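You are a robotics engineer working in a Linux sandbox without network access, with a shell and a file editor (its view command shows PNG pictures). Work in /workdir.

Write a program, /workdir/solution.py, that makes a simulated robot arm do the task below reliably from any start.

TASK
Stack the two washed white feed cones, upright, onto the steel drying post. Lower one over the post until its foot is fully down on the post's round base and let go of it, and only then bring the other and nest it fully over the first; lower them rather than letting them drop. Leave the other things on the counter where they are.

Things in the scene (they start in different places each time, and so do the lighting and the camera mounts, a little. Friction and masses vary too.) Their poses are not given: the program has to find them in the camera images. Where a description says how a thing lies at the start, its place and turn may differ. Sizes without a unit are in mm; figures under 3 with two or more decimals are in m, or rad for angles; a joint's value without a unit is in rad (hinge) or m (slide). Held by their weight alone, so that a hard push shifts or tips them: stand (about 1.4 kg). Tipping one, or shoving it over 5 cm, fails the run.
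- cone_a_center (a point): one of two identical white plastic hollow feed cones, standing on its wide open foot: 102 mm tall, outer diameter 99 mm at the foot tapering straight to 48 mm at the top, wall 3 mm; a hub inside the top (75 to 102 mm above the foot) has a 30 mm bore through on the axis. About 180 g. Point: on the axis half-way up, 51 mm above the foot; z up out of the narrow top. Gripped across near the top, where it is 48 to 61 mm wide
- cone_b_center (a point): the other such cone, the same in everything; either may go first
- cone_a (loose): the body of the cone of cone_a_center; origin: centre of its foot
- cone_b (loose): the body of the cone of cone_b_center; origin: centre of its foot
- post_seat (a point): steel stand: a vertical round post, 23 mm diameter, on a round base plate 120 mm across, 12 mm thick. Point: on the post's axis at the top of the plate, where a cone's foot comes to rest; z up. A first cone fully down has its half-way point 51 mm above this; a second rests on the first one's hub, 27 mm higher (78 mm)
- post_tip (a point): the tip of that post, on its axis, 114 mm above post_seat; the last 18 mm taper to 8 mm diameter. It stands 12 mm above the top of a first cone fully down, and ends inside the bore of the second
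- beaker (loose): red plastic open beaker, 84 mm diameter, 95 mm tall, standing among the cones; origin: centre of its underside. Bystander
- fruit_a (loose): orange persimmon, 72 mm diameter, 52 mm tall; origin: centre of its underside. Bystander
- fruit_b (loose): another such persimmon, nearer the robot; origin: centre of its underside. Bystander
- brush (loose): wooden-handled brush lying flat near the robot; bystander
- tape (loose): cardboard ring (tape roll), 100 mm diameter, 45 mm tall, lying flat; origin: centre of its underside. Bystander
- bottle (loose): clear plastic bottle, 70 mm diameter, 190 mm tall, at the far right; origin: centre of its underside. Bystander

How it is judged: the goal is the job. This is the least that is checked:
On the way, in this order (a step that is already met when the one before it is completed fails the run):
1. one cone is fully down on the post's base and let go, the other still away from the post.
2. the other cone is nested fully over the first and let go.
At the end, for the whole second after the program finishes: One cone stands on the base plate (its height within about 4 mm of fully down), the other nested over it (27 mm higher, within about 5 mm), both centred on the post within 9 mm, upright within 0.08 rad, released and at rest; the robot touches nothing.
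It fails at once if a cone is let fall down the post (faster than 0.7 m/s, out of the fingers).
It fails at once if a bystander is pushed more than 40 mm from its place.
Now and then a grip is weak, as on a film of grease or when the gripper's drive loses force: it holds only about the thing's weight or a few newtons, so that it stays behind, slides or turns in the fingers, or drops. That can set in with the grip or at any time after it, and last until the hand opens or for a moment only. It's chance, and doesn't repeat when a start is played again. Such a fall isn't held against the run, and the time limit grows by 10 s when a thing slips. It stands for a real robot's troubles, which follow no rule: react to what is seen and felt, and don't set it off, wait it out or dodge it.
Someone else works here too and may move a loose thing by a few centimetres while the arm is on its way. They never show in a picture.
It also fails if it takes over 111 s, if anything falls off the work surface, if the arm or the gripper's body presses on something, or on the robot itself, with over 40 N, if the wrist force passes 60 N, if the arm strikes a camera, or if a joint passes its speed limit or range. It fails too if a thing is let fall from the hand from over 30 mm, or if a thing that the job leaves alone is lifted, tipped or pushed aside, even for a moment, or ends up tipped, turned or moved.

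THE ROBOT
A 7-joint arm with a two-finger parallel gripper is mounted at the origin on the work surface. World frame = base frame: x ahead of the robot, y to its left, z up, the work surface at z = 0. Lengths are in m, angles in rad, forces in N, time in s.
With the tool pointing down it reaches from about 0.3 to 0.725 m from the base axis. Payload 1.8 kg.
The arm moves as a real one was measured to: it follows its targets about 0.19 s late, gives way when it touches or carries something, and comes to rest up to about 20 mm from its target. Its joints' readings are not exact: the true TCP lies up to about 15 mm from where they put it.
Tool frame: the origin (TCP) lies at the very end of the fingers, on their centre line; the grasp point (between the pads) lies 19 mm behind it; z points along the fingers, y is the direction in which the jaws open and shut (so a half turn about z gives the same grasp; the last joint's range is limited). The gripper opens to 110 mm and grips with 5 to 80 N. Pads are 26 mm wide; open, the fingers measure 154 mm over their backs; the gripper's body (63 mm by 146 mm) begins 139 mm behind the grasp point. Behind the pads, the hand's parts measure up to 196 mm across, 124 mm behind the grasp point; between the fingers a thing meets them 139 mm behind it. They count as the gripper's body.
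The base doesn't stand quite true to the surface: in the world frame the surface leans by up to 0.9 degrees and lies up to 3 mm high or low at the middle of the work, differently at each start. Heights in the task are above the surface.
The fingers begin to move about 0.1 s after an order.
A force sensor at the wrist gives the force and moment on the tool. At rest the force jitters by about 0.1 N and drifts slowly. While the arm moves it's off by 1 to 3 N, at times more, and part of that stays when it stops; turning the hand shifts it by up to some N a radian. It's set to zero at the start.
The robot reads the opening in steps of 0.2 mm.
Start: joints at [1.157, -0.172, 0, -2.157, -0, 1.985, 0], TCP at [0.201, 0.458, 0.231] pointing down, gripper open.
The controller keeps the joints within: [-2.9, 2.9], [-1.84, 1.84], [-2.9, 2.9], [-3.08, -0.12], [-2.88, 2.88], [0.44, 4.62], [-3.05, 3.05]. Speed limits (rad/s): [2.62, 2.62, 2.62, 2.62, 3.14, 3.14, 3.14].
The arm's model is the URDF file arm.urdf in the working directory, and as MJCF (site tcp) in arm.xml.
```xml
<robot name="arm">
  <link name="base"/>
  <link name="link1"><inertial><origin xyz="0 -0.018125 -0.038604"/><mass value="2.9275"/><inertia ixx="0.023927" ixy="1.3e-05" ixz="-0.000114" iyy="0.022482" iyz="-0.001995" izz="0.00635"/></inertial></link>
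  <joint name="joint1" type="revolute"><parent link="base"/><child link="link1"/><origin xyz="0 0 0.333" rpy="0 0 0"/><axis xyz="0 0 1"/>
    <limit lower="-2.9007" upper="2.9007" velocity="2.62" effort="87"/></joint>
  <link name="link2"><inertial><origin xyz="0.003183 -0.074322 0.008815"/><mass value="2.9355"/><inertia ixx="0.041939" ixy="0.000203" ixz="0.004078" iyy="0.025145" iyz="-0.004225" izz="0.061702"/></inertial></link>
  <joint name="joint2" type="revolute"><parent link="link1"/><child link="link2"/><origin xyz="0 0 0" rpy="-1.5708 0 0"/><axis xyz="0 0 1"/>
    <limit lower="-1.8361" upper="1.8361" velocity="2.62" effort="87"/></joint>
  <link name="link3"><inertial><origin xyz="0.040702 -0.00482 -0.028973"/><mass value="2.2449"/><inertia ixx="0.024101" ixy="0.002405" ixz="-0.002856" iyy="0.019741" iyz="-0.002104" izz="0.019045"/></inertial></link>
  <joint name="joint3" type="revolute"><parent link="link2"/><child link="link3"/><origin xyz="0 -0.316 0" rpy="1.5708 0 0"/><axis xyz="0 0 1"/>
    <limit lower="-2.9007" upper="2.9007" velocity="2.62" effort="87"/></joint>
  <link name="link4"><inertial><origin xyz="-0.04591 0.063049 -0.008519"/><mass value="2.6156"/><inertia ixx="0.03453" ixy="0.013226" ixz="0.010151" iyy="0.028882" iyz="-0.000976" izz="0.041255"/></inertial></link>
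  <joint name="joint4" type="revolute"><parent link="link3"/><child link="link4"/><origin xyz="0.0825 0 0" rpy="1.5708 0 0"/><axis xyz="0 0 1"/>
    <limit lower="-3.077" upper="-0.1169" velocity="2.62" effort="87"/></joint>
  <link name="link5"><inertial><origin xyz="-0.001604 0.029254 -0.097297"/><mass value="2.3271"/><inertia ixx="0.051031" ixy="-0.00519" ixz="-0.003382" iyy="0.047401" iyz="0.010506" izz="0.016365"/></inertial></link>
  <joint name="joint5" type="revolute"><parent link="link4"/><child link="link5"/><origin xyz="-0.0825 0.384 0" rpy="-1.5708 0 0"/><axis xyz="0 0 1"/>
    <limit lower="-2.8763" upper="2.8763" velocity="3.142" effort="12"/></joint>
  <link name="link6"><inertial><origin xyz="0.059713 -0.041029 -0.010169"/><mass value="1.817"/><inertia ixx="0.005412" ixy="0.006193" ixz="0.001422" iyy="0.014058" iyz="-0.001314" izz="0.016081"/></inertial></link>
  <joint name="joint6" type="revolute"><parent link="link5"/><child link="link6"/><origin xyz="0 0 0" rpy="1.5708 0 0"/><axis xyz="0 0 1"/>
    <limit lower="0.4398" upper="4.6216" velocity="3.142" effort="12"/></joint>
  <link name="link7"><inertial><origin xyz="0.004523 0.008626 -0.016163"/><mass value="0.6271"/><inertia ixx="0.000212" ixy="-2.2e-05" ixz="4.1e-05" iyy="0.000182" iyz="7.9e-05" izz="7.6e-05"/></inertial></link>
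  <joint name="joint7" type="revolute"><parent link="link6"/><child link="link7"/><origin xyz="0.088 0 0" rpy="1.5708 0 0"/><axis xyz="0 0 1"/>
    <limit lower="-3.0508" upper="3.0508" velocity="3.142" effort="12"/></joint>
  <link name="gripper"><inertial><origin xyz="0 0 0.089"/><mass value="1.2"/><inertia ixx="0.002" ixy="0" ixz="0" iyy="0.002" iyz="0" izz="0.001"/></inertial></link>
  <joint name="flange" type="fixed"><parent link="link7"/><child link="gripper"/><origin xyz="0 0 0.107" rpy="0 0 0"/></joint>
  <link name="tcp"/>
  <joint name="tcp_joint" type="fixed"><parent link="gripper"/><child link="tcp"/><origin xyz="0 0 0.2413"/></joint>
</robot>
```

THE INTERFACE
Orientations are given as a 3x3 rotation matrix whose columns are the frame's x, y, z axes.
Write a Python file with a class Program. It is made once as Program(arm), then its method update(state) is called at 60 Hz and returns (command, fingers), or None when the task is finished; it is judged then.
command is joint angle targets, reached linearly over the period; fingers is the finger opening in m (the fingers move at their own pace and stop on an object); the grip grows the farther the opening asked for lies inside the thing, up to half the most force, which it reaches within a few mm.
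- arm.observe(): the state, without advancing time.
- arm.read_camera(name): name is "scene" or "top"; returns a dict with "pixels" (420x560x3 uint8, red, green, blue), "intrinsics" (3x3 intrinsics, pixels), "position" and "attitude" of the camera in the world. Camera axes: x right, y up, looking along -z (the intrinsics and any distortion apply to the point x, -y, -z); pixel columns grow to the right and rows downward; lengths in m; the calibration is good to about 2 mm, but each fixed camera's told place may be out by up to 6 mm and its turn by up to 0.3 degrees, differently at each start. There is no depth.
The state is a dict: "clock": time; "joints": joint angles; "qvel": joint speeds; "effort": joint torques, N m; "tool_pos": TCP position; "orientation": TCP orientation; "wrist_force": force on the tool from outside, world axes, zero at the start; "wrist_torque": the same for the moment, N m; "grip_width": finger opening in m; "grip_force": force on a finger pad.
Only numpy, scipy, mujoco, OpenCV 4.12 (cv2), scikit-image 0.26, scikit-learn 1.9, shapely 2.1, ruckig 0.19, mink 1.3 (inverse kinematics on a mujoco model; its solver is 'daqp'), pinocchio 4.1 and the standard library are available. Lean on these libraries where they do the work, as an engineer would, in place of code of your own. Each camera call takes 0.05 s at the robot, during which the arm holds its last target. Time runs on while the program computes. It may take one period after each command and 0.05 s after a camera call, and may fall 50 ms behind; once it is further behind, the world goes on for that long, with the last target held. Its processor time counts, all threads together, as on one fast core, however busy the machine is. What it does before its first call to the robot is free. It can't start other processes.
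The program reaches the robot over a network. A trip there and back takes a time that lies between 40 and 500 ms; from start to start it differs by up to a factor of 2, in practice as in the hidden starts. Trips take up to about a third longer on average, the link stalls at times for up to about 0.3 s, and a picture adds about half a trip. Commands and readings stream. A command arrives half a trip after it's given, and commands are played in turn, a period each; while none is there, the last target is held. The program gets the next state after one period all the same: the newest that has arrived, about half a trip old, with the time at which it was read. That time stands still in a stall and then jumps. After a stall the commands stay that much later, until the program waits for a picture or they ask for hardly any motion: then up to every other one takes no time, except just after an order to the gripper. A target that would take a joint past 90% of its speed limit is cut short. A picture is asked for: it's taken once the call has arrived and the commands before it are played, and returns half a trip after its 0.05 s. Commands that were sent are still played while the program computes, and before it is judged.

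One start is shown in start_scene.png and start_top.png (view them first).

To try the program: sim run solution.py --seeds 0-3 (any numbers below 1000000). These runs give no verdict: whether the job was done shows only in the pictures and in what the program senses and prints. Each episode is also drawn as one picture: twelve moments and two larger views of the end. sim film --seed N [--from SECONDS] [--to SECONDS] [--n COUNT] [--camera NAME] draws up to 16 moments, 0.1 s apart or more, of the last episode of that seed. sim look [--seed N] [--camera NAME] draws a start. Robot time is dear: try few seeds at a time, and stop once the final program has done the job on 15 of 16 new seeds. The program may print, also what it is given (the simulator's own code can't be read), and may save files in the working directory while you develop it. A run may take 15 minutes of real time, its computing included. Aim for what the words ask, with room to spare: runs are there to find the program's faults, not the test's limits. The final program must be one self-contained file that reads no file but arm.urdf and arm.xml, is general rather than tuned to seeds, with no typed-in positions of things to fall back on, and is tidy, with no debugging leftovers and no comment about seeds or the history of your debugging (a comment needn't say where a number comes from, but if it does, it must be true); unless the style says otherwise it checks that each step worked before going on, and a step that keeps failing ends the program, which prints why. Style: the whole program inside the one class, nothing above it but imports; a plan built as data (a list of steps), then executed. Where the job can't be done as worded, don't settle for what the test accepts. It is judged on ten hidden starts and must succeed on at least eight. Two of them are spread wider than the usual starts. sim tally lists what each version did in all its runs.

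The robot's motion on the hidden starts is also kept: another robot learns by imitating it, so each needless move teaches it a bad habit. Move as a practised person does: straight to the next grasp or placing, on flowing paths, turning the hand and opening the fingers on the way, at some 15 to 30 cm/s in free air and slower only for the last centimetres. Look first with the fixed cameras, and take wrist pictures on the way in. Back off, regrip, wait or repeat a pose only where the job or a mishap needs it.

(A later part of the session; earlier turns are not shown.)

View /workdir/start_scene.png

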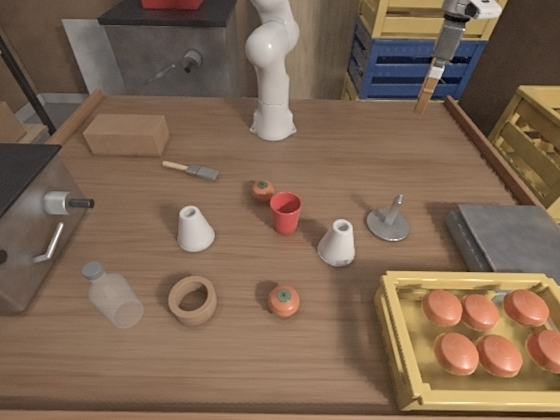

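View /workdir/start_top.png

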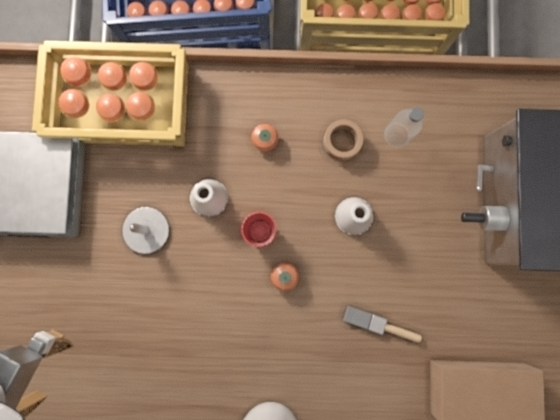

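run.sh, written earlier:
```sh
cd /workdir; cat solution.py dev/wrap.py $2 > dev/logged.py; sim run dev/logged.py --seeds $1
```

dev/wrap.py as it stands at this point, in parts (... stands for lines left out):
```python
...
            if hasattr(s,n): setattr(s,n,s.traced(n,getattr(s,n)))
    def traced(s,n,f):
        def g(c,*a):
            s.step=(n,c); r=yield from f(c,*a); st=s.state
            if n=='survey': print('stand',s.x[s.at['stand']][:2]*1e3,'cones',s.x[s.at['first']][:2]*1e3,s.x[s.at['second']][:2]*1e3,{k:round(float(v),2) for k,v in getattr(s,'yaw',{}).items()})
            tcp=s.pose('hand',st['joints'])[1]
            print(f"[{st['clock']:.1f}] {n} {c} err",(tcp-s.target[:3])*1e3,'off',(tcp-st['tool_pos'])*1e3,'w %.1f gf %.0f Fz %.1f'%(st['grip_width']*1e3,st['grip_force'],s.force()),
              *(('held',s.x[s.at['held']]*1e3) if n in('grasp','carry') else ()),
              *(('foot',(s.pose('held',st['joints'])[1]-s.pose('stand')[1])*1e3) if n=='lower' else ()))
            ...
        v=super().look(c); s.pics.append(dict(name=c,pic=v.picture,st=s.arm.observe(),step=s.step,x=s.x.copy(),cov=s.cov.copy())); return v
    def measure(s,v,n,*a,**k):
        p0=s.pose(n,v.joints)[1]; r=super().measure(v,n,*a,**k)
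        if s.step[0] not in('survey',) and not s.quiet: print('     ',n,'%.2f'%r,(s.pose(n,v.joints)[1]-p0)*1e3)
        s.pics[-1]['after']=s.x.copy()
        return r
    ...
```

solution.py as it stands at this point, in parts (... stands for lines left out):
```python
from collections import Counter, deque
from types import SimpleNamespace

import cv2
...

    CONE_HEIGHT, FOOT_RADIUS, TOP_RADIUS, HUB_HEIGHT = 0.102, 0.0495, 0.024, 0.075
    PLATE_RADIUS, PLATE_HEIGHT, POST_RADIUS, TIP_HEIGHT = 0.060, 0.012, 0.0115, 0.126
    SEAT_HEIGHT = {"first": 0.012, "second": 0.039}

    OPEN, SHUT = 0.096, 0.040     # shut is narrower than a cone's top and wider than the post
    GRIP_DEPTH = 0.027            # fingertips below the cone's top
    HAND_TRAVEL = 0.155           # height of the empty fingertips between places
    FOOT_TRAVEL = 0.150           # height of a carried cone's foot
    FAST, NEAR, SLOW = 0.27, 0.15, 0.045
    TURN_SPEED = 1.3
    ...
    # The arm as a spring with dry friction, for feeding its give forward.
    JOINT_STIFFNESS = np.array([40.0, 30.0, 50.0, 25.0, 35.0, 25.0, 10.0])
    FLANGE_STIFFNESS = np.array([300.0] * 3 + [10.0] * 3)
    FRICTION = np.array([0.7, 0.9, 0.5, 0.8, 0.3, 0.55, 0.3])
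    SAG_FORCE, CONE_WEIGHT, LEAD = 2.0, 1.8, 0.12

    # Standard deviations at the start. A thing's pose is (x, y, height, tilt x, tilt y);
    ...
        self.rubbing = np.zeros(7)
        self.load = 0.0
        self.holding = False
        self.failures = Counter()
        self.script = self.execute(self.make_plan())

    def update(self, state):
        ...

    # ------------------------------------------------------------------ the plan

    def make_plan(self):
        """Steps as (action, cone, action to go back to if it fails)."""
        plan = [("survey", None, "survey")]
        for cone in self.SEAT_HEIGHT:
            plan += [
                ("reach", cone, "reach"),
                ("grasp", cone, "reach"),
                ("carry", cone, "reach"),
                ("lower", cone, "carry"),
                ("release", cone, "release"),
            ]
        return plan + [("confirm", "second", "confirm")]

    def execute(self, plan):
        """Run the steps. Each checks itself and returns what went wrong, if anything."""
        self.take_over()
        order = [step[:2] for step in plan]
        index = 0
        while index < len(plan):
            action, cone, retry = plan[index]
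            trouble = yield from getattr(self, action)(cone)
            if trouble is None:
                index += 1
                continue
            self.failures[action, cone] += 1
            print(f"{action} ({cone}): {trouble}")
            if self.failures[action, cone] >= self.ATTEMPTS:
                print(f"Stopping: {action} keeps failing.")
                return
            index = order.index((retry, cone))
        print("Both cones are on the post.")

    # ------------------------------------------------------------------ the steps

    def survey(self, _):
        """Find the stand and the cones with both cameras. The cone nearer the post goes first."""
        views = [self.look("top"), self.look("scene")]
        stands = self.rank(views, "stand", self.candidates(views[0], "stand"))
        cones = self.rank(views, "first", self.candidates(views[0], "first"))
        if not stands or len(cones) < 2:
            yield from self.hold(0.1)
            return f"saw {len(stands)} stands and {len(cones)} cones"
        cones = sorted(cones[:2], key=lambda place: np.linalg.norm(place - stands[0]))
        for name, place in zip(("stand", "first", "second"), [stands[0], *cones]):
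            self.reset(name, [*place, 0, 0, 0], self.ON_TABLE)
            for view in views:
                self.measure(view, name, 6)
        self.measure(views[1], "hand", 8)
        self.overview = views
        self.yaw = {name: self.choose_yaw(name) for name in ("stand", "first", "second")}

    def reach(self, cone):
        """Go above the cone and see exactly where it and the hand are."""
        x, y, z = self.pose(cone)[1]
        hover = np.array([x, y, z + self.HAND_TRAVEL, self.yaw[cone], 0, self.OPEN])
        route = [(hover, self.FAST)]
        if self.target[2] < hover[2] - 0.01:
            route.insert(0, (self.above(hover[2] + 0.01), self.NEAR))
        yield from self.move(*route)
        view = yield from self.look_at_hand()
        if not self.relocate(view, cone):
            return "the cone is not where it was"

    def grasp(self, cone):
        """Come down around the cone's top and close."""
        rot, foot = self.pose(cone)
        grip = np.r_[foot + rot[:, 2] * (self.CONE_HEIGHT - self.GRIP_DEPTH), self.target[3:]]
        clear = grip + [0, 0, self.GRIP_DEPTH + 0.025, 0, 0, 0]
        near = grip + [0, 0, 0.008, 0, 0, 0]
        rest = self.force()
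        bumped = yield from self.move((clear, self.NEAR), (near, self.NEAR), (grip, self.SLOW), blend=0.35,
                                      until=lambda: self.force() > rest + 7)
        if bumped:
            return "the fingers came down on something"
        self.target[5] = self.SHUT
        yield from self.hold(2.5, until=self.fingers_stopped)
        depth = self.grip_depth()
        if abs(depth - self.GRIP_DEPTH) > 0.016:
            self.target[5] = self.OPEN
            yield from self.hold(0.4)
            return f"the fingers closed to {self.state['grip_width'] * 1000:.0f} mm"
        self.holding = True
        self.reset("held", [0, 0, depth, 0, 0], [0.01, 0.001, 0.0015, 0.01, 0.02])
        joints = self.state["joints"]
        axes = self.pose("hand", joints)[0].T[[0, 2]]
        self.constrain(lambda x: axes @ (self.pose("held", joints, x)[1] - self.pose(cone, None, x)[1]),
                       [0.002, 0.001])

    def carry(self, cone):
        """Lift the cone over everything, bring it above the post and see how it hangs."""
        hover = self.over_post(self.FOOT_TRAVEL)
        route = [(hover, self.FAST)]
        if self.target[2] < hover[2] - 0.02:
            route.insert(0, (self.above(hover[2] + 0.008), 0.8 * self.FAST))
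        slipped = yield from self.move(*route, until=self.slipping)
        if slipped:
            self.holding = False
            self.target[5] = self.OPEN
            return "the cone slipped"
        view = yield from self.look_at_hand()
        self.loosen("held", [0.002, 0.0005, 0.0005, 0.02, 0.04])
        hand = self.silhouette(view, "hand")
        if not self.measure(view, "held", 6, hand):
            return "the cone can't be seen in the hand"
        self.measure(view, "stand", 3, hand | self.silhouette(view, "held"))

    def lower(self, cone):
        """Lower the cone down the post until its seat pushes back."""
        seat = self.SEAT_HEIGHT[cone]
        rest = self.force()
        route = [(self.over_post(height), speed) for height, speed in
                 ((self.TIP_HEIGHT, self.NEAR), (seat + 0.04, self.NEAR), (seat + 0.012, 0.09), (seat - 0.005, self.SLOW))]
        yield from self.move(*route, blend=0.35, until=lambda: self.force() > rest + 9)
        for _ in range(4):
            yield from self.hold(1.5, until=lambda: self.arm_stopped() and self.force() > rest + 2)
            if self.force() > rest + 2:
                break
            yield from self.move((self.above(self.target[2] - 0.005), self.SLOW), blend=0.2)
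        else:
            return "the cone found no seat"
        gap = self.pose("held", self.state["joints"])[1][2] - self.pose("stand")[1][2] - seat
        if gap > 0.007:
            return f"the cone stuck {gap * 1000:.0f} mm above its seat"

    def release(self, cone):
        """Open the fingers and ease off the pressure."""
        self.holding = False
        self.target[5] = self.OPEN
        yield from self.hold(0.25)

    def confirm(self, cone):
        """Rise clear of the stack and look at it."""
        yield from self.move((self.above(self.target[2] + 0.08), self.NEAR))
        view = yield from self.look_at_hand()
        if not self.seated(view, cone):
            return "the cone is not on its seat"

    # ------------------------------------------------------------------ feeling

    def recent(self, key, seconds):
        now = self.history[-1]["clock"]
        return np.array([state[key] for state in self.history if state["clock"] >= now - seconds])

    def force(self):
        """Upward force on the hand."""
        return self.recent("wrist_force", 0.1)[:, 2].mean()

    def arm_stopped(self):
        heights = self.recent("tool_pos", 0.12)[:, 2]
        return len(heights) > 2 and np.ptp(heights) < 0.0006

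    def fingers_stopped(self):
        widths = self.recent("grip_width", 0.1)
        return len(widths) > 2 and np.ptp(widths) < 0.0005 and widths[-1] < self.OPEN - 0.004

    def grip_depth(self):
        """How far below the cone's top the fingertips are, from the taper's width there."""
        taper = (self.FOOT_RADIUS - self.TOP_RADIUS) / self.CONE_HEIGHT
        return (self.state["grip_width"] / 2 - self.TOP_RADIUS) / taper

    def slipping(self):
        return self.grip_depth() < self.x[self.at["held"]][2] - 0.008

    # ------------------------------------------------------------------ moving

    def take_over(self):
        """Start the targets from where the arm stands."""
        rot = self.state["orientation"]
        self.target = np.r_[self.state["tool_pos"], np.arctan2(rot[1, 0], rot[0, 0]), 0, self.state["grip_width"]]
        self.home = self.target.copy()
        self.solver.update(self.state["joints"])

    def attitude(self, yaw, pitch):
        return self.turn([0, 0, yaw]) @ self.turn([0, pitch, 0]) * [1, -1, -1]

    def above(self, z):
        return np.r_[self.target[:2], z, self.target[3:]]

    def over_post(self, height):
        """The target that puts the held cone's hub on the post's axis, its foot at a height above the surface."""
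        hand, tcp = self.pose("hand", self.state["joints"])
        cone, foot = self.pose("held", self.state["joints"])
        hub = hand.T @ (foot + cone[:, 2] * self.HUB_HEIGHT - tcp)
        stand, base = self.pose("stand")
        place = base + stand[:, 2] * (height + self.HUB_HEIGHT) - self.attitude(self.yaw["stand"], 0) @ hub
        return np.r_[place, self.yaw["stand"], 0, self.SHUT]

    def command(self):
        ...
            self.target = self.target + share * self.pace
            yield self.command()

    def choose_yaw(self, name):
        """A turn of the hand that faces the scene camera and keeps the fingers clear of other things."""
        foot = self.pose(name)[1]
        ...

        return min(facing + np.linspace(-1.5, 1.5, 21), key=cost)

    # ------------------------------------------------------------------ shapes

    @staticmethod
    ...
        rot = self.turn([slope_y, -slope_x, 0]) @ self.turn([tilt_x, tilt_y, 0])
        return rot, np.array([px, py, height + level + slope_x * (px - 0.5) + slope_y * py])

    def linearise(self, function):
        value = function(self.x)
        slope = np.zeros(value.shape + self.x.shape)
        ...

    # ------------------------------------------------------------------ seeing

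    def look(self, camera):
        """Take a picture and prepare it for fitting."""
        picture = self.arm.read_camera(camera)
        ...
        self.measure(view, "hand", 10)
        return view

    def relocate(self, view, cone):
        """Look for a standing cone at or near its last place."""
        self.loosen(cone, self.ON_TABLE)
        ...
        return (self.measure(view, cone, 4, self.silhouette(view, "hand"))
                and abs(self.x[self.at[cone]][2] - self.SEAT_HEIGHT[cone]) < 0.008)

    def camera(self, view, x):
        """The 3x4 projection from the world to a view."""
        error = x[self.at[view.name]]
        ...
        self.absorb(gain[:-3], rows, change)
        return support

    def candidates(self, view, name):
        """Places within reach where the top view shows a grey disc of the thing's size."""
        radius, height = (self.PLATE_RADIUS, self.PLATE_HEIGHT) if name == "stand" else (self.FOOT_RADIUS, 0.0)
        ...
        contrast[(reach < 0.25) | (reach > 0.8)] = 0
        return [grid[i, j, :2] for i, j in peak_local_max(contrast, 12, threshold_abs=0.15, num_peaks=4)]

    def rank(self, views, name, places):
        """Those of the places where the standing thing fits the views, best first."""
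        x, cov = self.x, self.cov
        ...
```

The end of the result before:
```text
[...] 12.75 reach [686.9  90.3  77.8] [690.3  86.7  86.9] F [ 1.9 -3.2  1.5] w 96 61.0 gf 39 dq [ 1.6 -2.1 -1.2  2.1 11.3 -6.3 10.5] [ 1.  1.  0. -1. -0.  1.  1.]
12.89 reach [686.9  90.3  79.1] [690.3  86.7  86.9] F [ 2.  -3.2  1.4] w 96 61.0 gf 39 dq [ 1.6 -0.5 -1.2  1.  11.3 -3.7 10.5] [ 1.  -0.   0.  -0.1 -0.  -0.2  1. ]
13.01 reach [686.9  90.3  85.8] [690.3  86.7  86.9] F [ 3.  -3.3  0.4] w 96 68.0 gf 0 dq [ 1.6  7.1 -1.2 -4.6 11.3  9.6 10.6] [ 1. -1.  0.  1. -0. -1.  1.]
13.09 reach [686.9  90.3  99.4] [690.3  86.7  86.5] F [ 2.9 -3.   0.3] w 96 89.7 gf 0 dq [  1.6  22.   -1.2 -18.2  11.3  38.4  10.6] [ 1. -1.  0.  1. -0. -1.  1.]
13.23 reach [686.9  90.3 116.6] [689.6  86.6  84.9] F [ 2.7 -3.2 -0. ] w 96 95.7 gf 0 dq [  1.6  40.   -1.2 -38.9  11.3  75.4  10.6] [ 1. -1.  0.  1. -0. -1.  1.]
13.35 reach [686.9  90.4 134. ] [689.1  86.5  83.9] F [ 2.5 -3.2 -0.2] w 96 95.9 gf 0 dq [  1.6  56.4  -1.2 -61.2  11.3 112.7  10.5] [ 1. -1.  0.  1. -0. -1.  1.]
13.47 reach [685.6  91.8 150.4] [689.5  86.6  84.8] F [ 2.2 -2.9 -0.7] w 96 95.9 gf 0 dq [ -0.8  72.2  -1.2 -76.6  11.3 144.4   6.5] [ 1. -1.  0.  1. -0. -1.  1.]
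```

```bash
cd /workdir; python - <<'E'
s=open('solution.py').read()
a=s.index("    def make_plan(self):"); b=s.index("    # ------------------------------------------------------------------ feeling")
new='''    def make_plan(self):
        """Steps as (action, cone)."""
        actions = ("find", "reach", "grasp", "carry", "lower", "release")
        return ([("survey", None)] + [(action, cone) for cone in self.SEAT_HEIGHT for action in actions]
                + [("confirm", None)])

    def execute(self, plan):
        """Run the steps. Each checks its own result; one that fails returns
        what went wrong and the step from which to go on."""
        self.take_over()
        failures = Counter()
        index = 0
        while index < len(plan):
            action, cone = step = plan[index]
            index += 1
            if cone in self.placed:
                continue
            trouble = yield from getattr(self, action)(cone)
            if trouble:
                reason, retry = trouble
                failures[step] += 1
                if failures[step] >= self.ATTEMPTS:
                    print(f"Stopping, '{action}' keeps failing: {reason}.")
                    return
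                print(f"'{action}' failed: {reason}.")
                index = plan.index(retry)
        print("Both cones are on the post.")

    def lose(self, cone, reason):
        """The trouble of a cone whose place is no longer known."""
        self.missing.add(cone)
        self.placed.discard(cone)
        self.holding = False
        return reason, ("find", cone)

    # ------------------------------------------------------------------ the steps

    def survey(self, _):
        """Find the stand and the cones with both cameras. The cone nearer the post goes first."""
        views = [self.look("top"), self.look("scene")]
        stands, cones = self.standing(views, "stand"), self.standing(views, "first")
        if not stands or len(cones) < 2:
            yield from self.hold(0.1)
            return f"saw {len(stands)} stands and {len(cones)} cones", ("survey", None)
        cones = sorted(cones[:2], key=lambda place: np.linalg.norm(place - stands[0]))
        for name, place in zip(("stand", "first", "second"), [stands[0], *cones]):
            self.reset(name, [*place, 0, 0, 0], self.ON_TABLE)
            for view in views:
                self.measure(view, name, 6)
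            self.map_clutter(views, name)
        self.measure(views[1], "hand", 8)

    def find(self, cone):
        """Find a missing cone: from where the hand is if that is enough, else with the arm out of the way."""
        if cone not in self.missing:
            return None
        self.target[5] = self.OPEN
        if self.target[2] < self.CLEAR_OF_STACK:
            yield from self.move((self.above(self.CLEAR_OF_STACK), self.NEAR))
        view = yield from self.look_at_hand()
        if not (self.see_seated([view], cone) or self.see_standing(view, cone, 45)):
            yield from self.move((self.home, self.FAST))
            views = [(yield from self.look_at_hand()), self.look("top")][::-1]
            self.see_stand(views[1], cone)
            if not (self.see_seated(views, cone) or self.see_fallen(views, cone)):
                return f"the {cone} cone can't be seen", ("find", cone)
            self.map_clutter(views, cone)
        self.missing.discard(cone)
        if self.is_seated(cone):
            self.placed.add(cone)

    def reach(self, cone):
        """Go above the cone and see exactly where it and the hand are."""
        grip = self.grip_target(cone)
        hover = self.backed_off(grip, self.HOVER)
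        route = [(hover, self.FAST)]
        if self.target[2] < self.CLEAR_OF_STACK - 0.03:
            route.insert(0, (self.above(self.CLEAR_OF_STACK - 0.01), self.NEAR))
        yield from self.move(*route)
        view = yield from self.look_at_hand()
        if cone == "second" and self.in_sight(view, "first") and not self.see_seated([view], "first"):
            return self.lose("first", "the first cone is not on its seat")
        if not self.see_again(view, cone, 30):
            return self.lose(cone, f"the {cone} cone is not where it was")

    def grasp(self, cone):
        """Come down around the cone's top and close."""
        grip = self.grip_target(cone, self.target[3])
        route = [(self.backed_off(grip, 0.008), self.NEAR), (grip, self.SLOW)]
        entry = self.backed_off(grip, self.HOVER - 0.015)
        if np.linalg.norm(entry[:2] - self.target[:2]) > 0.005 or abs(entry[3] - self.target[3]) > 0.1:
            route.insert(0, (entry, self.NEAR))
        rest = self.force()
        if (yield from self.move(*route, blend=0.35, until=lambda: self.force() > rest + 7)):
            return "the fingers came down on something", ("reach", cone)
        self.target[5] = self.SHUT
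        yield from self.hold(2.5, until=lambda: self.fingers_stopped() and self.width() < self.OPEN - 0.004)
        depth = self.grip_depth()
        if abs(depth - self.GRIP_DEPTH) > 0.016:
            self.target[5] = self.OPEN
            yield from self.hold(0.3)
            return f"the fingers closed to {self.width() * 1000:.0f} mm", ("reach", cone)
        self.holding, self.gripped_at = True, depth
        self.reset("held", [0, 0, depth, 0, 0], [0.01, 0.001, 0.0015, 0.01, 0.02])
        joints = self.state["joints"]
        axes = self.pose("hand", joints)[0].T[[0, 2]]
        self.constrain(lambda x: axes @ (self.pose("held", joints, x)[1] - self.pose(cone, None, x)[1]),
                       [0.002, 0.001])

    def carry(self, cone):
        """Lift the cone over everything, bring it above the post and see how it hangs."""
        self.post_yaw = self.choose_yaw("stand")
        hover = self.over_post(self.FOOT_TRAVEL)
        route = [(hover, self.FAST)]
        if self.target[2] < hover[2] - 0.05:
            way = hover[:2] - self.target[:2]
            crest = self.above(hover[2] + 0.005)
            crest[:2] += way * min(0.4, 0.05 / np.linalg.norm(way))
            route[:0] = [(self.above(hover[2] - 0.05), 0.8 * self.FAST), (crest, self.FAST)]
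        elif self.target[2] < hover[2] - 0.005:
            route.insert(0, (self.above(hover[2]), self.NEAR))
        if (yield from self.move(*route, until=self.slipping)):
            return (yield from self.after_slip(cone, "carry"))
        view = yield from self.look_at_hand()
        if self.slipping():
            return (yield from self.after_slip(cone, "carry"))
        self.follow_grip()
        if not self.see_held(view):
            return "the cone can't be made out in the hand", ("carry", cone)
        self.see_stand(view, cone)

    def lower(self, cone):
        """Lower the cone down the post until its seat pushes back."""
        seat = self.SEAT_HEIGHT[cone]
        rest = self.force()
        route = [(self.over_post(height), speed) for height, speed in (
            (self.TIP_HEIGHT + 0.005, self.NEAR), (seat + 0.04, self.NEAR),
            (seat + 0.01, 2 * self.SLOW), (seat - 0.008, self.SLOW))]
        yield from self.move(*route, blend=0.35, until=lambda: self.force() > rest + 9 or self.empty())
        for _ in range(3):
            if (yield from self.hold(1.2, until=lambda: self.empty() or self.arm_stopped() and self.force() > rest + 2.5)):
                break
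            yield from self.move((self.above(self.target[2] - 0.006), self.SLOW), blend=0.2)
        else:
            return "the cone found no seat", ("carry", cone)
        if self.empty():
            return (yield from self.after_slip(cone, "carry"))
        self.follow_grip()
        gap = self.pose("held", self.state["joints"])[1][2] - self.pose("stand")[1][2] - seat
        if gap > 0.008:
            self.loosen("tool", [0.004] * 3)
            self.loosen("held", [0.004, 0, 0, 0, 0])
            return f"the cone stuck {gap * 1000:.0f} mm above its seat", ("carry", cone)

    def release(self, cone):
        """Open the fingers."""
        self.holding = False
        self.target[5] = self.OPEN
        shut = self.width()
        if not (yield from self.hold(2.0, until=lambda: self.width() > min(shut + 0.001, self.OPEN - 0.01))):
            return "the fingers did not open", ("release", cone)
        self.put_on_seat(cone)
        self.placed.add(cone)

    def confirm(self, _):
        """Rise clear of the stack and look at it."""
        if self.target[2] < self.CLEAR_OF_STACK:
            yield from self.move((self.above(self.CLEAR_OF_STACK), self.NEAR))
        view = yield from self.look_at_hand()
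        if not self.see_seated([view], "second"):
            return self.lose("second", "the second cone is not on its seat")

    def after_slip(self, cone, retry):
        """Go on with a cone that only slid in the fingers; look for one that left them."""
        below = self.pose("hand", self.state["joints"])[1][:2]
        yield from self.hold(1.5, until=lambda: self.empty() or self.fingers_stopped(0.25))
        if self.empty():
            self.reset(cone, [*below, 0, 0, 0], self.ON_TABLE)
            return self.lose(cone, f"the {cone} cone slipped out of the fingers")
        self.follow_grip()
        return f"the {cone} cone slid in the fingers", (retry, cone)

'''
s=s[:a]+new+s[b:]
def rep(a,b,n=1):
    global s
    assert s.count(a)>=1,a
    s=s.replace(a,b)
rep("        self.failures = Counter()\n","        self.placed, self.missing = set(), set()\n        self.clutter = {}\n")
rep("    HAND_TRAVEL = 0.155           # height of the empty fingertips between places\n","    HOVER = 0.080                 # fingertips' distance from the grip for the last look\n    CLEAR_OF_STACK = 0.180        # fingertips' height after leaving the post\n")
rep("2.0, 1.8, 0.12","2.0, 1.8, 0.03")
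rep("[0.7, 0.9, 0.5, 0.8, 0.3, 0.55, 0.3]","[0.6, 0.8, 0.4, 0.7, 0.3, 0.5, 0.25]")
a=s.index("    def fingers_stopped"); b=s.index("    # ------------------------------------------------------------------ moving")
s=s[:a]+'''    def width(self):
        return self.state["grip_width"]

    def fingers_stopped(self, seconds=0.1):
        widths = self.recent("grip_width", seconds)
        return len(widths) > 2 and np.ptp(widths) < 0.0005

    def grip_depth(self):
        """How far below the cone's top the fingertips are, from the taper's width there."""
        taper = (self.FOOT_RADIUS - self.TOP_RADIUS) / self.CONE_HEIGHT
        return (self.width() / 2 - self.TOP_RADIUS) / taper

    def empty(self):
        return self.width() < self.SHUT + 0.003

    def slipping(self):
        return self.empty() or self.grip_depth() < self.gripped_at - 0.008

    def follow_grip(self):
        """Move the held cone's estimate by as much as it has slid in the fingers."""
        slid = self.grip_depth() - self.gripped_at
        self.gripped_at += slid
        self.x[self.at["held"]] += [0, 0, slid, 0, 0]
        self.loosen("held", [0.2 * slid, 0, 0.1 * slid, 0, 0])

'''+s[b:]
rep('''    def over_post(self''','''    def backed_off(self, target, distance):
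        return target - np.r_[self.attitude(*target[3:5])[:, 2] * distance, 0, 0, 0]

    def grip_target(self, cone, yaw=None):
        """The target for gripping a cone along its axis; `yaw` is preferred if given."""
        rot, foot = self.pose(cone)
        axis = rot[:, 2]
        if axis[2] > np.cos(0.1):
            yaw, pitch = self.choose_yaw(cone, yaw), 0.0
        else:
            yaw = np.arctan(axis[1] / axis[0]) if yaw is None else yaw
            pitch = np.arctan2(axis[:2] @ [np.cos(yaw), np.sin(yaw)], axis[2])
        return np.r_[foot + axis * (self.CONE_HEIGHT - self.GRIP_DEPTH), yaw, pitch, self.OPEN]

    def over_post(self''')
rep('self.yaw["stand"]','self.post_yaw')
a=s.index("    def choose_yaw"); b=s.index("    # ------------------------------------------------------------------ shapes")
s=s[:a]+'''    def choose_yaw(self, name, preferred=None):
        """A turn of the hand that keeps the fingers clear of other things and, unless another
        is preferred, faces the scene camera. A point counts as taken if both views show clutter there."""
        foot = self.pose(name)[1]
        if preferred is None:
            sight = self.clutter[name][1][0].picture["position"] - foot
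            preferred = np.arctan2(sight[1], sight[0])
        swept = np.array([(x, side * y, z) for x in np.linspace(-0.03, 0.03, 7) for side in (1, -1)
                          for z in np.arange(0.085, 0.21, 0.01)
                          for y in np.arange(0.055, 0.08 + 0.4 * (z - 0.085), 0.008)])

        def cost(yaw):
            points = foot + swept @ self.turn([0, 0, yaw]).T
            top, scene = (self.sample(mask, self.project(self.camera(view, self.x), points))
                          for view, mask in self.clutter[name])
            return 8 * np.sqrt(np.mean(top & scene)) + abs(yaw - preferred)

        return min((yaw for yaw in preferred + np.linspace(-1.5, 1.5, 21) if abs(yaw) < 1.8), key=cost)

'''+s[b:]
a=s.index("    def relocate"); b=s.index("    def camera(self")
s=s[:a]+'''    def map_clutter(self, views, name):
        """Keep what the views show that is neither bare counter nor the named thing."""
        self.clutter[name] = [(view, view.cluttered & (1 - self.silhouette(view, name, 3))) for view in views]

    def in_sight(self, view, name):
        shape = self.silhouette(view, name)
        return (shape & self.silhouette(view, "hand")).sum() < 0.2 * shape.sum()

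    @contextmanager
    def trial(self):
        """Changes to the estimate in this block are undone unless the trial is marked as kept."""
        x, cov = self.x.copy(), self.cov.copy()
        trial = SimpleNamespace(kept=False)
        yield trial
        if not trial.kept:
            self.x, self.cov = x, cov

    def put_on_seat(self, cone):
        self.reset(cone, [*self.x[self.at["stand"]][:2], self.SEAT_HEIGHT[cone], 0, 0],
                   [0.002, 0.002, 0.01, 0.05, 0.05])

    def is_seated(self, cone):
        x, y, height, *tilt = self.x[self.at[cone]]
        return (np.linalg.norm([x, y] - self.x[self.at["stand"]][:2]) < 0.012
                and abs(height - self.SEAT_HEIGHT[cone]) < 0.008 and np.linalg.norm(tilt) < 0.1)

    def see_seated(self, views, cone):
        """Whether the views show the cone on its seat."""
        with self.trial() as trial:
            self.put_on_seat(cone)
            trial.kept = (all(self.measure(view, cone, 4, self.silhouette(view, "hand")) for view in views)
                          and self.is_seated(cone))
        return trial.kept

    def see_again(self, view, cone, search):
        """Look for a cone at or near its last place, lying as it did."""
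        other = "second" if cone == "first" else "first"
        hidden = self.silhouette(view, "hand") | self.silhouette(view, other, 0)
        with self.trial() as trial:
            self.loosen(cone, self.ON_TABLE)
            trial.kept = self.measure(view, cone, search, hidden) > 0
        return trial.kept

    def see_standing(self, view, cone, search):
        """Look for a cone that stands flat on the counter near its last place."""
        with self.trial() as trial:
            self.reset(cone, [*self.x[self.at[cone]][:2], 0, 0, 0], [0.05, 0.05, 0, 0, 0])
            if self.see_again(view, cone, search):
                with self.trial():
                    self.loosen(cone, [0.01, 0.01, 0.01, 0.15, 0.15])
                    fits = self.measure(view, cone, 2, self.silhouette(view, "hand"), needed=0.65)
                    _, _, height, *tilt = self.x[self.at[cone]]
                trial.kept = fits and abs(height) < 0.012 and np.linalg.norm(tilt) < 0.08
        return trial.kept

    def see_fallen(self, views, cone):
        """Look for a cone in any pose."""
        top, scene = views
        other = self.middle("second" if cone == "first" else "first")
        axes = [(0.0, 0.0)] + [(tilt, heading) for tilt in (0.35, 0.7, 1.2, self.LYING)
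                               for heading in np.linspace(0, 2 * np.pi, 14, endpoint=False)]
        fits = []
        for place in self.discs(top, cone):
            guesses = []
            for tilt, heading in axes:
                along = np.array([np.cos(heading), np.sin(heading)])
                pose = [*place - along * np.sin(tilt) * 0.04, self.FOOT_RADIUS * np.sin(tilt),
                        -tilt * along[1], tilt * along[0]]
                with self.trial():
                    self.reset(cone, pose, np.zeros(5))
                    matrix = self.projection(top, cone, self.x)
                    points, normals = self.outline(top, cone, matrix)
                    guesses.append((self.best_shift(top, cone, self.project(matrix, points), normals, 9, None)[1], pose))
            for _, pose in sorted(guesses, key=lambda guess: -guess[0])[:5]:
                with self.trial():
                    self.reset(cone, pose, [0.02, 0.02, 0.03, 0.2, 0.2])
                    if self.measure(top, cone, 9, needed=0.25) and self.measure(scene, cone, 25, needed=0.25):
                        self.reset(cone, self.x[self.at[cone]].copy(), [0.005, 0.005, 0.005, 0.1, 0.1])
                        support = sum(self.measure(view, cone, 2, needed=0.25) for view in views)
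                        if support > 1.0 and np.linalg.norm(self.middle(cone) - other) > 0.02:
                            fits.append((support, self.x[self.at[cone]].copy()))
        if fits:
            self.reset(cone, max(fits, key=lambda fit: fit[0])[1], [0.004, 0.004, 0.002, 0.02, 0.02])
        return bool(fits)

    def see_held(self, view):
        """Look for the cone in the fingers: as it was gripped, or else shifted and turned."""
        hand = self.silhouette(view, "hand")
        for sigma, search, needed in (([0.002, 0.0005, 0.0005, 0.02, 0.05], 6, 0.65),
                                      ([0.01, 0.002, 0.005, 0.1, 0.25], 15, 0.45)):
            self.loosen("held", sigma)
            if self.measure(view, "held", search, hand, needed):
                return True
        return False

    def see_stand(self, view, cone):
        """Check the stand's place, and look around if it is not there. If it is hidden, its place is kept."""
        hidden = self.silhouette(view, "hand")
        if self.holding:
            hidden |= self.silhouette(view, "held")
        if cone == "second":
            hidden |= self.silhouette(view, "first", 1)
        if not self.measure(view, "stand", 3, hidden, needed=0.35):
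            with self.trial() as trial:
                self.loosen("stand", self.ON_TABLE)
                trial.kept = self.measure(view, "stand", 25, hidden, needed=0.6) > 0

'''+s[b:]
a=s.index("    def rank(self")
s=s[:a]+'''    def standing(self, views, name):
        """The places where the views show such a thing standing, best first."""
        found = []
        for place in self.discs(views[0], name):
            with self.trial():
                self.reset(name, [*place, 0, 0, 0], self.ON_TABLE)
                if support := self.measure(views[0], name, 4, needed=0.4):
                    support += self.measure(views[1], name, 6, needed=0.2)
                    found.append((support, self.x[self.at[name]][:2]))
        return [place for support, place in sorted(found, key=lambda entry: -entry[0]) if support > 0.9]
'''
rep("def candidates","def discs")
rep("from types","from contextlib import contextmanager\nfrom types")
rep('''    def linearise''','''    def middle(self, cone):
        rot, foot = self.pose(cone)
        return foot + rot[:, 2] * self.CONE_HEIGHT / 2

    def linearise''')
rep('''"second": 0.039}\n''','''"second": 0.039}\n    LYING = 1.816                 # tilt of a cone's axis when it lies on its side\n''')
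open('solution.py','w').write(s)
w=open('dev/wrap.py').read()
w=w.replace("{k:round(float(v),2) for k,v in getattr(s,'yaw',{}).items()}","").replace("s.step[0] not in('survey',)","s.step[0] not in('survey',) and not (s.step[0]=='find' and not r)").replace("            if n=='survey'","            if n in('release',) or n=='find' and not s.step_t(st): return r\n            if n=='survey'").replace("s.step=(n,c);","s.step=(n,c); s.t0=s.state['clock'];").replace("    def look(s","    def step_t(s,st): return st['clock']>s.t0\n    def look(s").replace("""r=yield from f(c,*a); st=s.state""","""r=yield from f(c,*a); st=s.arm.observe()""").replace("step_t(st)","step_t(s.state)").replace("'w %.1f gf","'yaw %.2f'%s.target[3],'w %.1f gf")
open('dev/wrap.py','w').write(w)
E
bash dev/run.sh 2-7
```

```text
seed 2: ran (26.94 s, 0.18 s of it while the program computed)
  peaks (forces smoothed over 0.04 s; joint_speed as a share of its limit): {'wrist_N': 5.86, 'joint_speed': 0.48}; upsets: ['cone_a was moved 19 mm at 14.6 s']
  printed:
    stand [576.9 128.5] cones [619.1  -7.7] [ 540.7 -270.4]
    [1.2] survey None err [-6.9 -3.8 -6.8] off [-6.9 -3.8 -6.8] yaw 1.16 w 110.4 gf 0 Fz 0.0
          hand 0.75 [ 1.4  0.3 -1.3]
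          first 0.94 [-0.9 -0.3 -0.6]
    [5.0] reach first err [ 1.  -1.8 -4.4] off [-6.4  6.4 -9.1] yaw 0.08 w 95.9 gf 0 Fz 0.3
    [6.7] grasp first err [-1.1 -2.2 -2.8] off [-6.4  5.9 -5.3] yaw 0.08 w 58.1 gf 39 Fz -1.6 held [-1.9 -0.  24.5  0.  -0.6]
          hand 0.79 [-0.5  2.1 -0.6]
          held 0.86 [-3.3  2.1  0.8]
          stand 0.97 [ 0.2 -0.   0.1]
    [9.3] carry first err [-1.8  6.6 -2.2] off [-6.7  6.7 -5.6] yaw -0.52 w 58.1 gf 39 Fz -2.3 held [-6.1  0.5 25.3  8.6  5.9]
    [11.5] lower first err [-0.9 -0.4  5.9] off [-7.8  5.5 -5.6] yaw -0.52 w 58.1 gf 39 Fz 5.0 foot [-0.5 -0.  10. ]
          hand 0.54 [ 1.9 -0.8 -0.7]
          first 0.93 [ 0.2 -0.5  0.3]
          second 0.95 [17.1 -9.2 -0.1]
    [15.6] reach second err [ 1.2 -0.2 -3.7] off [-0.8  9.7 -6.5] yaw 0.53 w 95.9 gf 0 Fz -0.0
    [17.5] grasp second err [ 0.7  2.9 -4.6] off [-0.9  9.9 -5. ] yaw 0.53 w 60.5 gf 39 Fz -1.7 held [-4.  -0.  28.3  0.  -1.2]
          hand 0.77 [-1.5  2.8  1.1]
          held 0.87 [-3.3  1.7  0.7]
          stand 0.93 [0.  0.1 0.2]
    [21.0] carry second err [-3.5  7.5 -1.9] off [-6.8 10.1 -3.7] yaw -0.52 w 60.5 gf 39 Fz -2.2 held [-7.5  0.4 28.9  4.9 -2.9]
    [22.9] lower second err [-0.4  0.1  7.4] off [-7.3  9.3 -3.9] yaw -0.52 w 60.5 gf 39 Fz 3.8 foot [-0.8 -0.  38.4]
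          hand 0.77 [-1.  -1.3 -1.1]
          second 0.76 [-0.2 -2.3  0.4]
    [25.3] confirm None err [-2.4  0.3 -0.4] off [-8.   9.7 -5. ] yaw -0.52 w 95.9 gf 0 Fz -0.1
    Both cones are on the post.
    data/run_18070_5339.pkl
seed 3: ran (15.47 s, 0.16 s of it while the program computed)
  peaks (forces smoothed over 0.04 s; joint_speed as a share of its limit): {'wrist_N': 13.69, 'joint_speed': 0.24}; upsets: ['cone_a was moved 25 mm at 6.0 s']
  printed:
    stand [617.6 214.5] cones [612.8 -97.1] [ 523.5 -364.6]
    [1.1] survey None err [-7.2 -3.7 -7.1] off [-7.2 -3.7 -7.1] yaw 1.16 w 110.4 gf 0 Fz 0.0
          hand 0.69 [1.6 0.6 0.8]
          first 0.90 [-0.7 -0.  -0.3]
    [5.0] reach first err [ 1.  -1.2 -2.4] off [-5.   7.1 -7.2] yaw 0.26 w 95.9 gf 0 Fz -0.3
    [6.8] grasp first err [-1.2 -1.2 -2.9] off [-5.   7.1 -3.9] yaw 0.26 w 58.1 gf 39 Fz -2.0 held [-1.4  0.  24.6  0.  -0.5]
    [7.4] carry first err [ 8.   0.4 14.9] off [-4.8  7.1 -4.1] yaw 0.26 w 44.1 gf 42 Fz 9.4 held [-1.4  0.  -3.4  0.  -0.5]
    'carry' failed: the first cone slid in the fingers.
    [8.4] carry first err [  4.8  -3.5 -92.4] off [-4.6  7.2 -4. ] yaw 0.26 w 40.0 gf 0 Fz -0.2 held [-1.4  0.  -3.4  0.  -0.5]
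    'carry' failed: the first cone slipped out of the fingers.
          first 0.90 [-9.1  0.2 -0. ]
          first 0.91 [1.7 0.1 4.1]
    [9.2] find first err [-0.4  1.   6.4] off [-3.8  7.2 -4.1] yaw 0.26 w 95.4 gf 0 Fz -0.9
          hand 0.75 [0.5 1.  1.3]
          first 0.85 [ 0.1  0.1 -0. ]
    [10.8] reach first err [-0.1  1.6 -7.2] off [-3.9  8.2 -2.6] yaw 0.25 w 95.9 gf 0 Fz 0.0
    [12.6] grasp first err [-1.   0.7 -4.1] off [-3.4  8.2 -0.1] yaw 0.25 w 58.8 gf 39 Fz -2.0 held [-0.5 -0.  26.9  0.  -0.2]
    [13.2] carry first err [5.9 0.  3.3] off [-3.3  8.2 -0.3] yaw 0.25 w 51.3 gf 28 Fz 10.3 held [-0.5 -0.  11.9  0.  -0.2]
    'carry' failed: the first cone slid in the fingers.
    [13.8] carry first err [ 3.6 -0.5 11.2] off [-3.2  8.2 -0.3] yaw 0.25 w 43.1 gf 28 Fz 7.3 held [-0.5 -0.  -4.4  0.  -0.2]
    Stopping, 'carry' keeps failing: the first cone slid in the fingers.
    data/run_18102_5336.pkl
seed 4: ran (23.41 s, 0.17 s of it while the program computed)
  peaks (forces smoothed over 0.04 s; joint_speed as a share of its limit): {'wrist_N': 4.17, 'joint_speed': 0.38}
  printed:
    stand [698.8 120.2] cones [559.  208.6] [540.4 -30.4]
    [1.0] survey None err [-4.1 -5.4 -4.8] off [-4.1 -5.4 -4.8] yaw 1.16 w 110.4 gf 0 Fz 0.0
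          hand 0.88 [ 0.1  3.3 -2.6]
          first 0.90 [-1.5  0.4 -0.3]
    [3.9] reach first err [ 0.7  0.2 -5.9] off [-7.4  1.9 -7.7] yaw -0.33 w 95.9 gf 0 Fz 0.3
    [5.7] grasp first err [-1.7 -0.1 -3.6] off [-7.2  0.6 -4.7] yaw -0.33 w 59.5 gf 39 Fz -1.4 held [-1.5  0.  26.3  0.  -0.5]
          hand 0.84 [ 0.3  2.1 -3.8]
          held 0.80 [1.2 0.9 0.1]
          stand 1.00 [0.4 0.1 0.2]
    [8.1] carry first err [-0.7  0.3 -5.8] off [-5.5  6.  -9.8] yaw -0.22 w 59.5 gf 39 Fz -0.7 held [ 0.9 -0.8 27.   2.4 -5.8]
    [10.2] lower first err [-1.1 -0.2  2.7] off [-7.1  5.  -9.7] yaw -0.22 w 59.5 gf 39 Fz 3.3 foot [-1.7  1.2  6.7]
          hand 0.77 [0.3 1.2 2. ]
          first 0.81 [0.1 0.7 1. ]
          second 0.88 [-1.  -0.5 -0.1]
    [13.4] reach second err [-1.5 -0.5 -0. ] off [-5.1  6.4 -5.7] yaw 0.14 w 95.9 gf 0 Fz -0.2
    [15.1] grasp second err [-2.  -1.  -4.6] off [-5.8  5.9 -4.3] yaw 0.14 w 61.5 gf 42 Fz -1.3 held [ 1.   0.  29.5  0.   0.3]
          hand 0.89 [-1.4  1.7 -1.9]
          held 0.72 [-1.7  1.8  0.2]
          stand 0.91 [0.2 0.1 0.1]
    [17.7] carry second err [-4.   5.4 -5.8] off [-6.3  8.4 -8.6] yaw -0.22 w 61.5 gf 43 Fz -2.3 held [  1.7  -1.1  30.    1.3 -33.8]
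    [19.6] lower second err [-1.1  1.5  3.7] off [-7.8  7.7 -8.6] yaw -0.22 w 61.5 gf 43 Fz 2.9 foot [-3.7  3.1 34.8]
          hand 0.76 [ 0.6 -0.4  1.9]
          second 0.71 [0.9 0.6 0.1]
    [21.9] confirm None err [-2.2  1.1  3.2] off [-6.7  7.6 -6.7] yaw -0.22 w 95.9 gf 0 Fz 1.1
    Both cones are on the post.
    data/run_18051_5337.pkl
seed 5: ran (28.41 s, 0.16 s of it while the program computed)
  peaks (forces smoothed over 0.04 s; joint_speed as a share of its limit): {'wrist_N': 8.22, 'joint_speed': 0.35}
  printed:
    stand [368.8 408.7] cones [581.  195.9] [ 428.8 -273.3]
    [1.1] survey None err [-2.5 -3.5 -5.7] off [-2.5 -3.5 -5.7] yaw 1.16 w 110.4 gf 0 Fz 0.0
          hand 0.71 [-1.8  3.5 -2.3]
          first 0.89 [-1.3  0.1 -0.5]
    [4.3] reach first err [-1.7  1.6 -5.4] off [-6.6  1.7 -8.4] yaw -0.41 w 95.9 gf 0 Fz -0.3
    [6.1] grasp first err [-1.3 -0.9 -2.8] off [-6.5  0.5 -5.5] yaw -0.41 w 58.3 gf 41 Fz -1.3 held [-2.2 -0.  24.7  0.  -0.7]
          hand 0.67 [ 0.   0.4 -0.5]
          held 0.91 [-6.2  5.8  1.9]
          stand 0.72 [-0.   0.2  0. ]
    [9.2] carry first err [-2.1  4.1 -0.5] off [-4.8 -0.8 -5.8] yaw -0.55 w 58.3 gf 41 Fz -1.7 held [-9.  -0.1 26.2 14.7 -7.3]
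    [11.3] lower first err [-1.6  1.2  7.2] off [-5.2 -2.3 -5.6] yaw -0.55 w 58.3 gf 42 Fz 6.3 foot [-1.6  2.3 11.3]
          hand 0.76 [-0.7  0.9  0.8]
          first 0.93 [-0.3 -0.4  0.4]
          second 0.94 [ 1.  -0.6  0. ]
    [16.3] reach second err [-0.8  1.3 -2.8] off [-3.6  8.8 -4.6] yaw 0.43 w 95.9 gf 0 Fz -0.4
    [18.1] grasp second err [-1.4  1.3 -4.3] off [-3.7  8.9 -2.8] yaw 0.43 w 59.5 gf 39 Fz -1.5 held [-2.4 -0.  26.9  0.  -0.8]
          hand 0.61 [-0.2 -1.1 -1.8]
          held 0.86 [-7.5  5.6  1.5]
          stand 0.82 [ 0. -0.  0.]
    [22.6] carry second err [-2.9  1.4 -4. ] off [-5.4 -1.  -4.9] yaw -0.55 w 59.5 gf 39 Fz -1.2 held [ -9.3  -0.3  28.2   5.9 -19.4]
    [24.4] lower second err [-0.5  0.   8.5] off [-5.5 -2.1 -4.7] yaw -0.55 w 59.5 gf 39 Fz 3.8 foot [-1.9  0.6 39.6]
          hand 0.61 [ 2.  -1.3  1.6]
          second 0.83 [-1.3 -1.   2.9]
    [26.9] confirm None err [ 1.2 -1.5  2.9] off [-2.6 -2.3 -3.3] yaw -0.55 w 95.9 gf 0 Fz 0.8
    Both cones are on the post.
    data/run_18072_5338.pkl
seed 6: ran (26.28 s, 0.2 s of it while the program computed)
  peaks (forces smoothed over 0.04 s; joint_speed as a share of its limit): {'wrist_N': 6.08, 'joint_speed': 0.33}
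  printed:
    stand [546.5 180.4] cones [456.3  42.9] [ 441.5 -300.4]
    [0.9] survey None err [-8.2 -4.8 -8.7] off [-8.2 -4.8 -8.7] yaw 1.16 w 110.4 gf 0 Fz 0.0
          hand 0.79 [2.7 1.7 2.1]
          first 0.77 [-0.4  0.6 -0.1]
    [4.3] reach first err [ 2.9 -0.5 -1.3] off [-6.8  5.6 -6.2] yaw -0.04 w 95.9 gf 0 Fz 0.1
    [6.1] grasp first err [-2.2  0.5 -3.4] off [-7.   4.2 -3.5] yaw -0.04 w 59.5 gf 39 Fz -1.4 held [-1.1 -0.  26.3  0.  -0.4]
          hand 0.87 [ 0.4  0.5 -2. ]
          held 0.79 [-1.6  1.9  0.6]
          stand 0.98 [0.2 0.2 0.1]
    [8.6] carry first err [-0.9  6.1 -5.3] off [-6.7  5.8 -6.7] yaw -0.33 w 59.5 gf 39 Fz -1.4 held [-2.9 -0.7 27.   3.9  1.1]
    [10.7] lower first err [-1.5  0.9  5. ] off [-7.8  4.1 -6.5] yaw -0.33 w 59.5 gf 39 Fz 4.7 foot [-1.7  1.8  9.1]
          hand 0.67 [ 0.  -0.1  0.4]
          first 0.80 [ 0.8 -0.  -4.9]
          second 0.87 [-0.5 -0.5 -0.1]
    [15.0] reach second err [-1.4 -0.1 -3.1] off [ 0.1  9.7 -5.8] yaw 0.49 w 95.9 gf 0 Fz 0.4
    [16.8] grasp second err [-1.4  0.4 -4.9] off [-0.6  9.5 -4.6] yaw 0.49 w 61.2 gf 39 Fz -1.1 held [-1.3 -0.  29.   0.  -0.4]
          hand 0.88 [-1.4  2.1  0.8]
          held 0.79 [-2.   2.4  0.7]
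          stand 1.00 [0.1 0.1 0.2]
    [20.5] carry second err [-3.4  6.3 -2.4] off [-8.3  8.6 -4.4] yaw -0.33 w 61.2 gf 38 Fz -2.7 held [-3.9 -0.6 29.5 12.7 -2. ]
    [22.4] lower second err [-1.   0.8  5.9] off [-9.   7.2 -4.2] yaw -0.33 w 61.2 gf 39 Fz 4.2 foot [-1.2  1.9 37. ]
          hand 0.75 [ 0.7 -1.1  0.4]
          second 0.65 [ 0.7 -0.2 -4.4]
    [24.7] confirm None err [-1.4  0.2  1.7] off [-8.3  7.3 -3.9] yaw -0.33 w 95.9 gf 0 Fz 0.7
    Both cones are on the post.
    data/run_18143_6042.pkl
seed 7: ran (25.41 s, 0.17 s of it while the program computed)
  peaks (forces smoothed over 0.04 s; joint_speed as a share of its limit): {'wrist_N': 5.94, 'joint_speed': 0.35}
  printed:
    stand [434.1 337.5] cones [599.6  55.2] [ 464.9 -213. ]
    [0.8] survey None err [-3.2 -4.7 -4.7] off [-3.2 -4.7 -4.7] yaw 1.16 w 110.4 gf 0 Fz 0.0
          hand 0.80 [-0.3  5.4 -3.3]
          first 0.78 [-0.5 -0.3 -0.3]
    [4.1] reach first err [-0.5  3.  -6.8] off [-6.5  4.8 -8.3] yaw -0.13 w 95.9 gf 0 Fz -0.5
    [5.7] grasp first err [-1.7  1.4 -3.7] off [-6.7  4.1 -5.7] yaw -0.13 w 59.3 gf 39 Fz -1.7 held [-0.4  0.  26.3  0.  -0.1]
          hand 0.78 [ 0.2  0.7 -0.1]
          held 0.72 [-5.2  4.7  1.2]
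          stand 0.73 [ 0.1  0.3 -0.1]
    [8.6] carry first err [-4.4  2.9 -2.2] off [-6.8  1.6 -5.7] yaw -0.53 w 59.3 gf 39 Fz -2.3 held [ -4.8  -0.3  27.3  10.5 -17.8]
    [10.5] lower first err [-0.7 -1.3  7.4] off [-7.3 -0.1 -5.6] yaw -0.53 w 59.3 gf 40 Fz 5.3 foot [-1.7  0.1 11.4]
          hand 0.65 [-0.3  0.2  0.7]
          first 0.80 [-0.2 -0.5  0.5]
          second 0.89 [-0.  -0.3 -0.1]
    [14.8] reach second err [-1.1 -0.5 -3.3] off [-3.   8.9 -4.6] yaw 0.37 w 95.9 gf 0 Fz 0.4
    [16.4] grasp second err [-1.6  0.6 -4.4] off [-3.3  8.7 -3. ] yaw 0.37 w 60.2 gf 39 Fz -1.5 held [-1.1  0.  27.9  0.  -0.3]
          hand 0.73 [ 0.2 -0.4 -0.6]
          held 0.80 [-5.8  4.   1.1]
          stand 0.92 [0.2 0.1 0.1]
    [20.2] carry second err [-2.4  2.7 -2.7] off [-6.7  2.2 -4. ] yaw -0.53 w 60.2 gf 39 Fz -1.4 held [ -5.4  -0.1  28.8   5.8 -27.8]
    [21.9] lower second err [-0.2  0.6  9.3] off [-6.9  1.  -3.8] yaw -0.53 w 60.2 gf 39 Fz 4.8 foot [-2.1  1.7 40.4]
          hand 0.78 [-0.6  0.  -0.8]
          second 0.74 [0.3 0.6 1.3]
    [23.9] confirm None err [-2.5 -0.3  0.5] off [-7.5  1.5 -4.8] yaw -0.53 w 95.9 gf 0 Fz 0.8
    Both cones are on the post.
    data/run_18161_6198.pkl
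seed 2 drawn, picture: /workdir/pics/film_25_2.png
seed 3 drawn, picture: /workdir/pics/film_25_3.png
seed 4 drawn, picture: /workdir/pics/film_25_4.png
seed 5 drawn, picture: /workdir/pics/film_25_5.png
seed 6 drawn, picture: /workdir/pics/film_25_6.png
seed 7 drawn, picture: /workdir/pics/film_25_7.png
6 run
```

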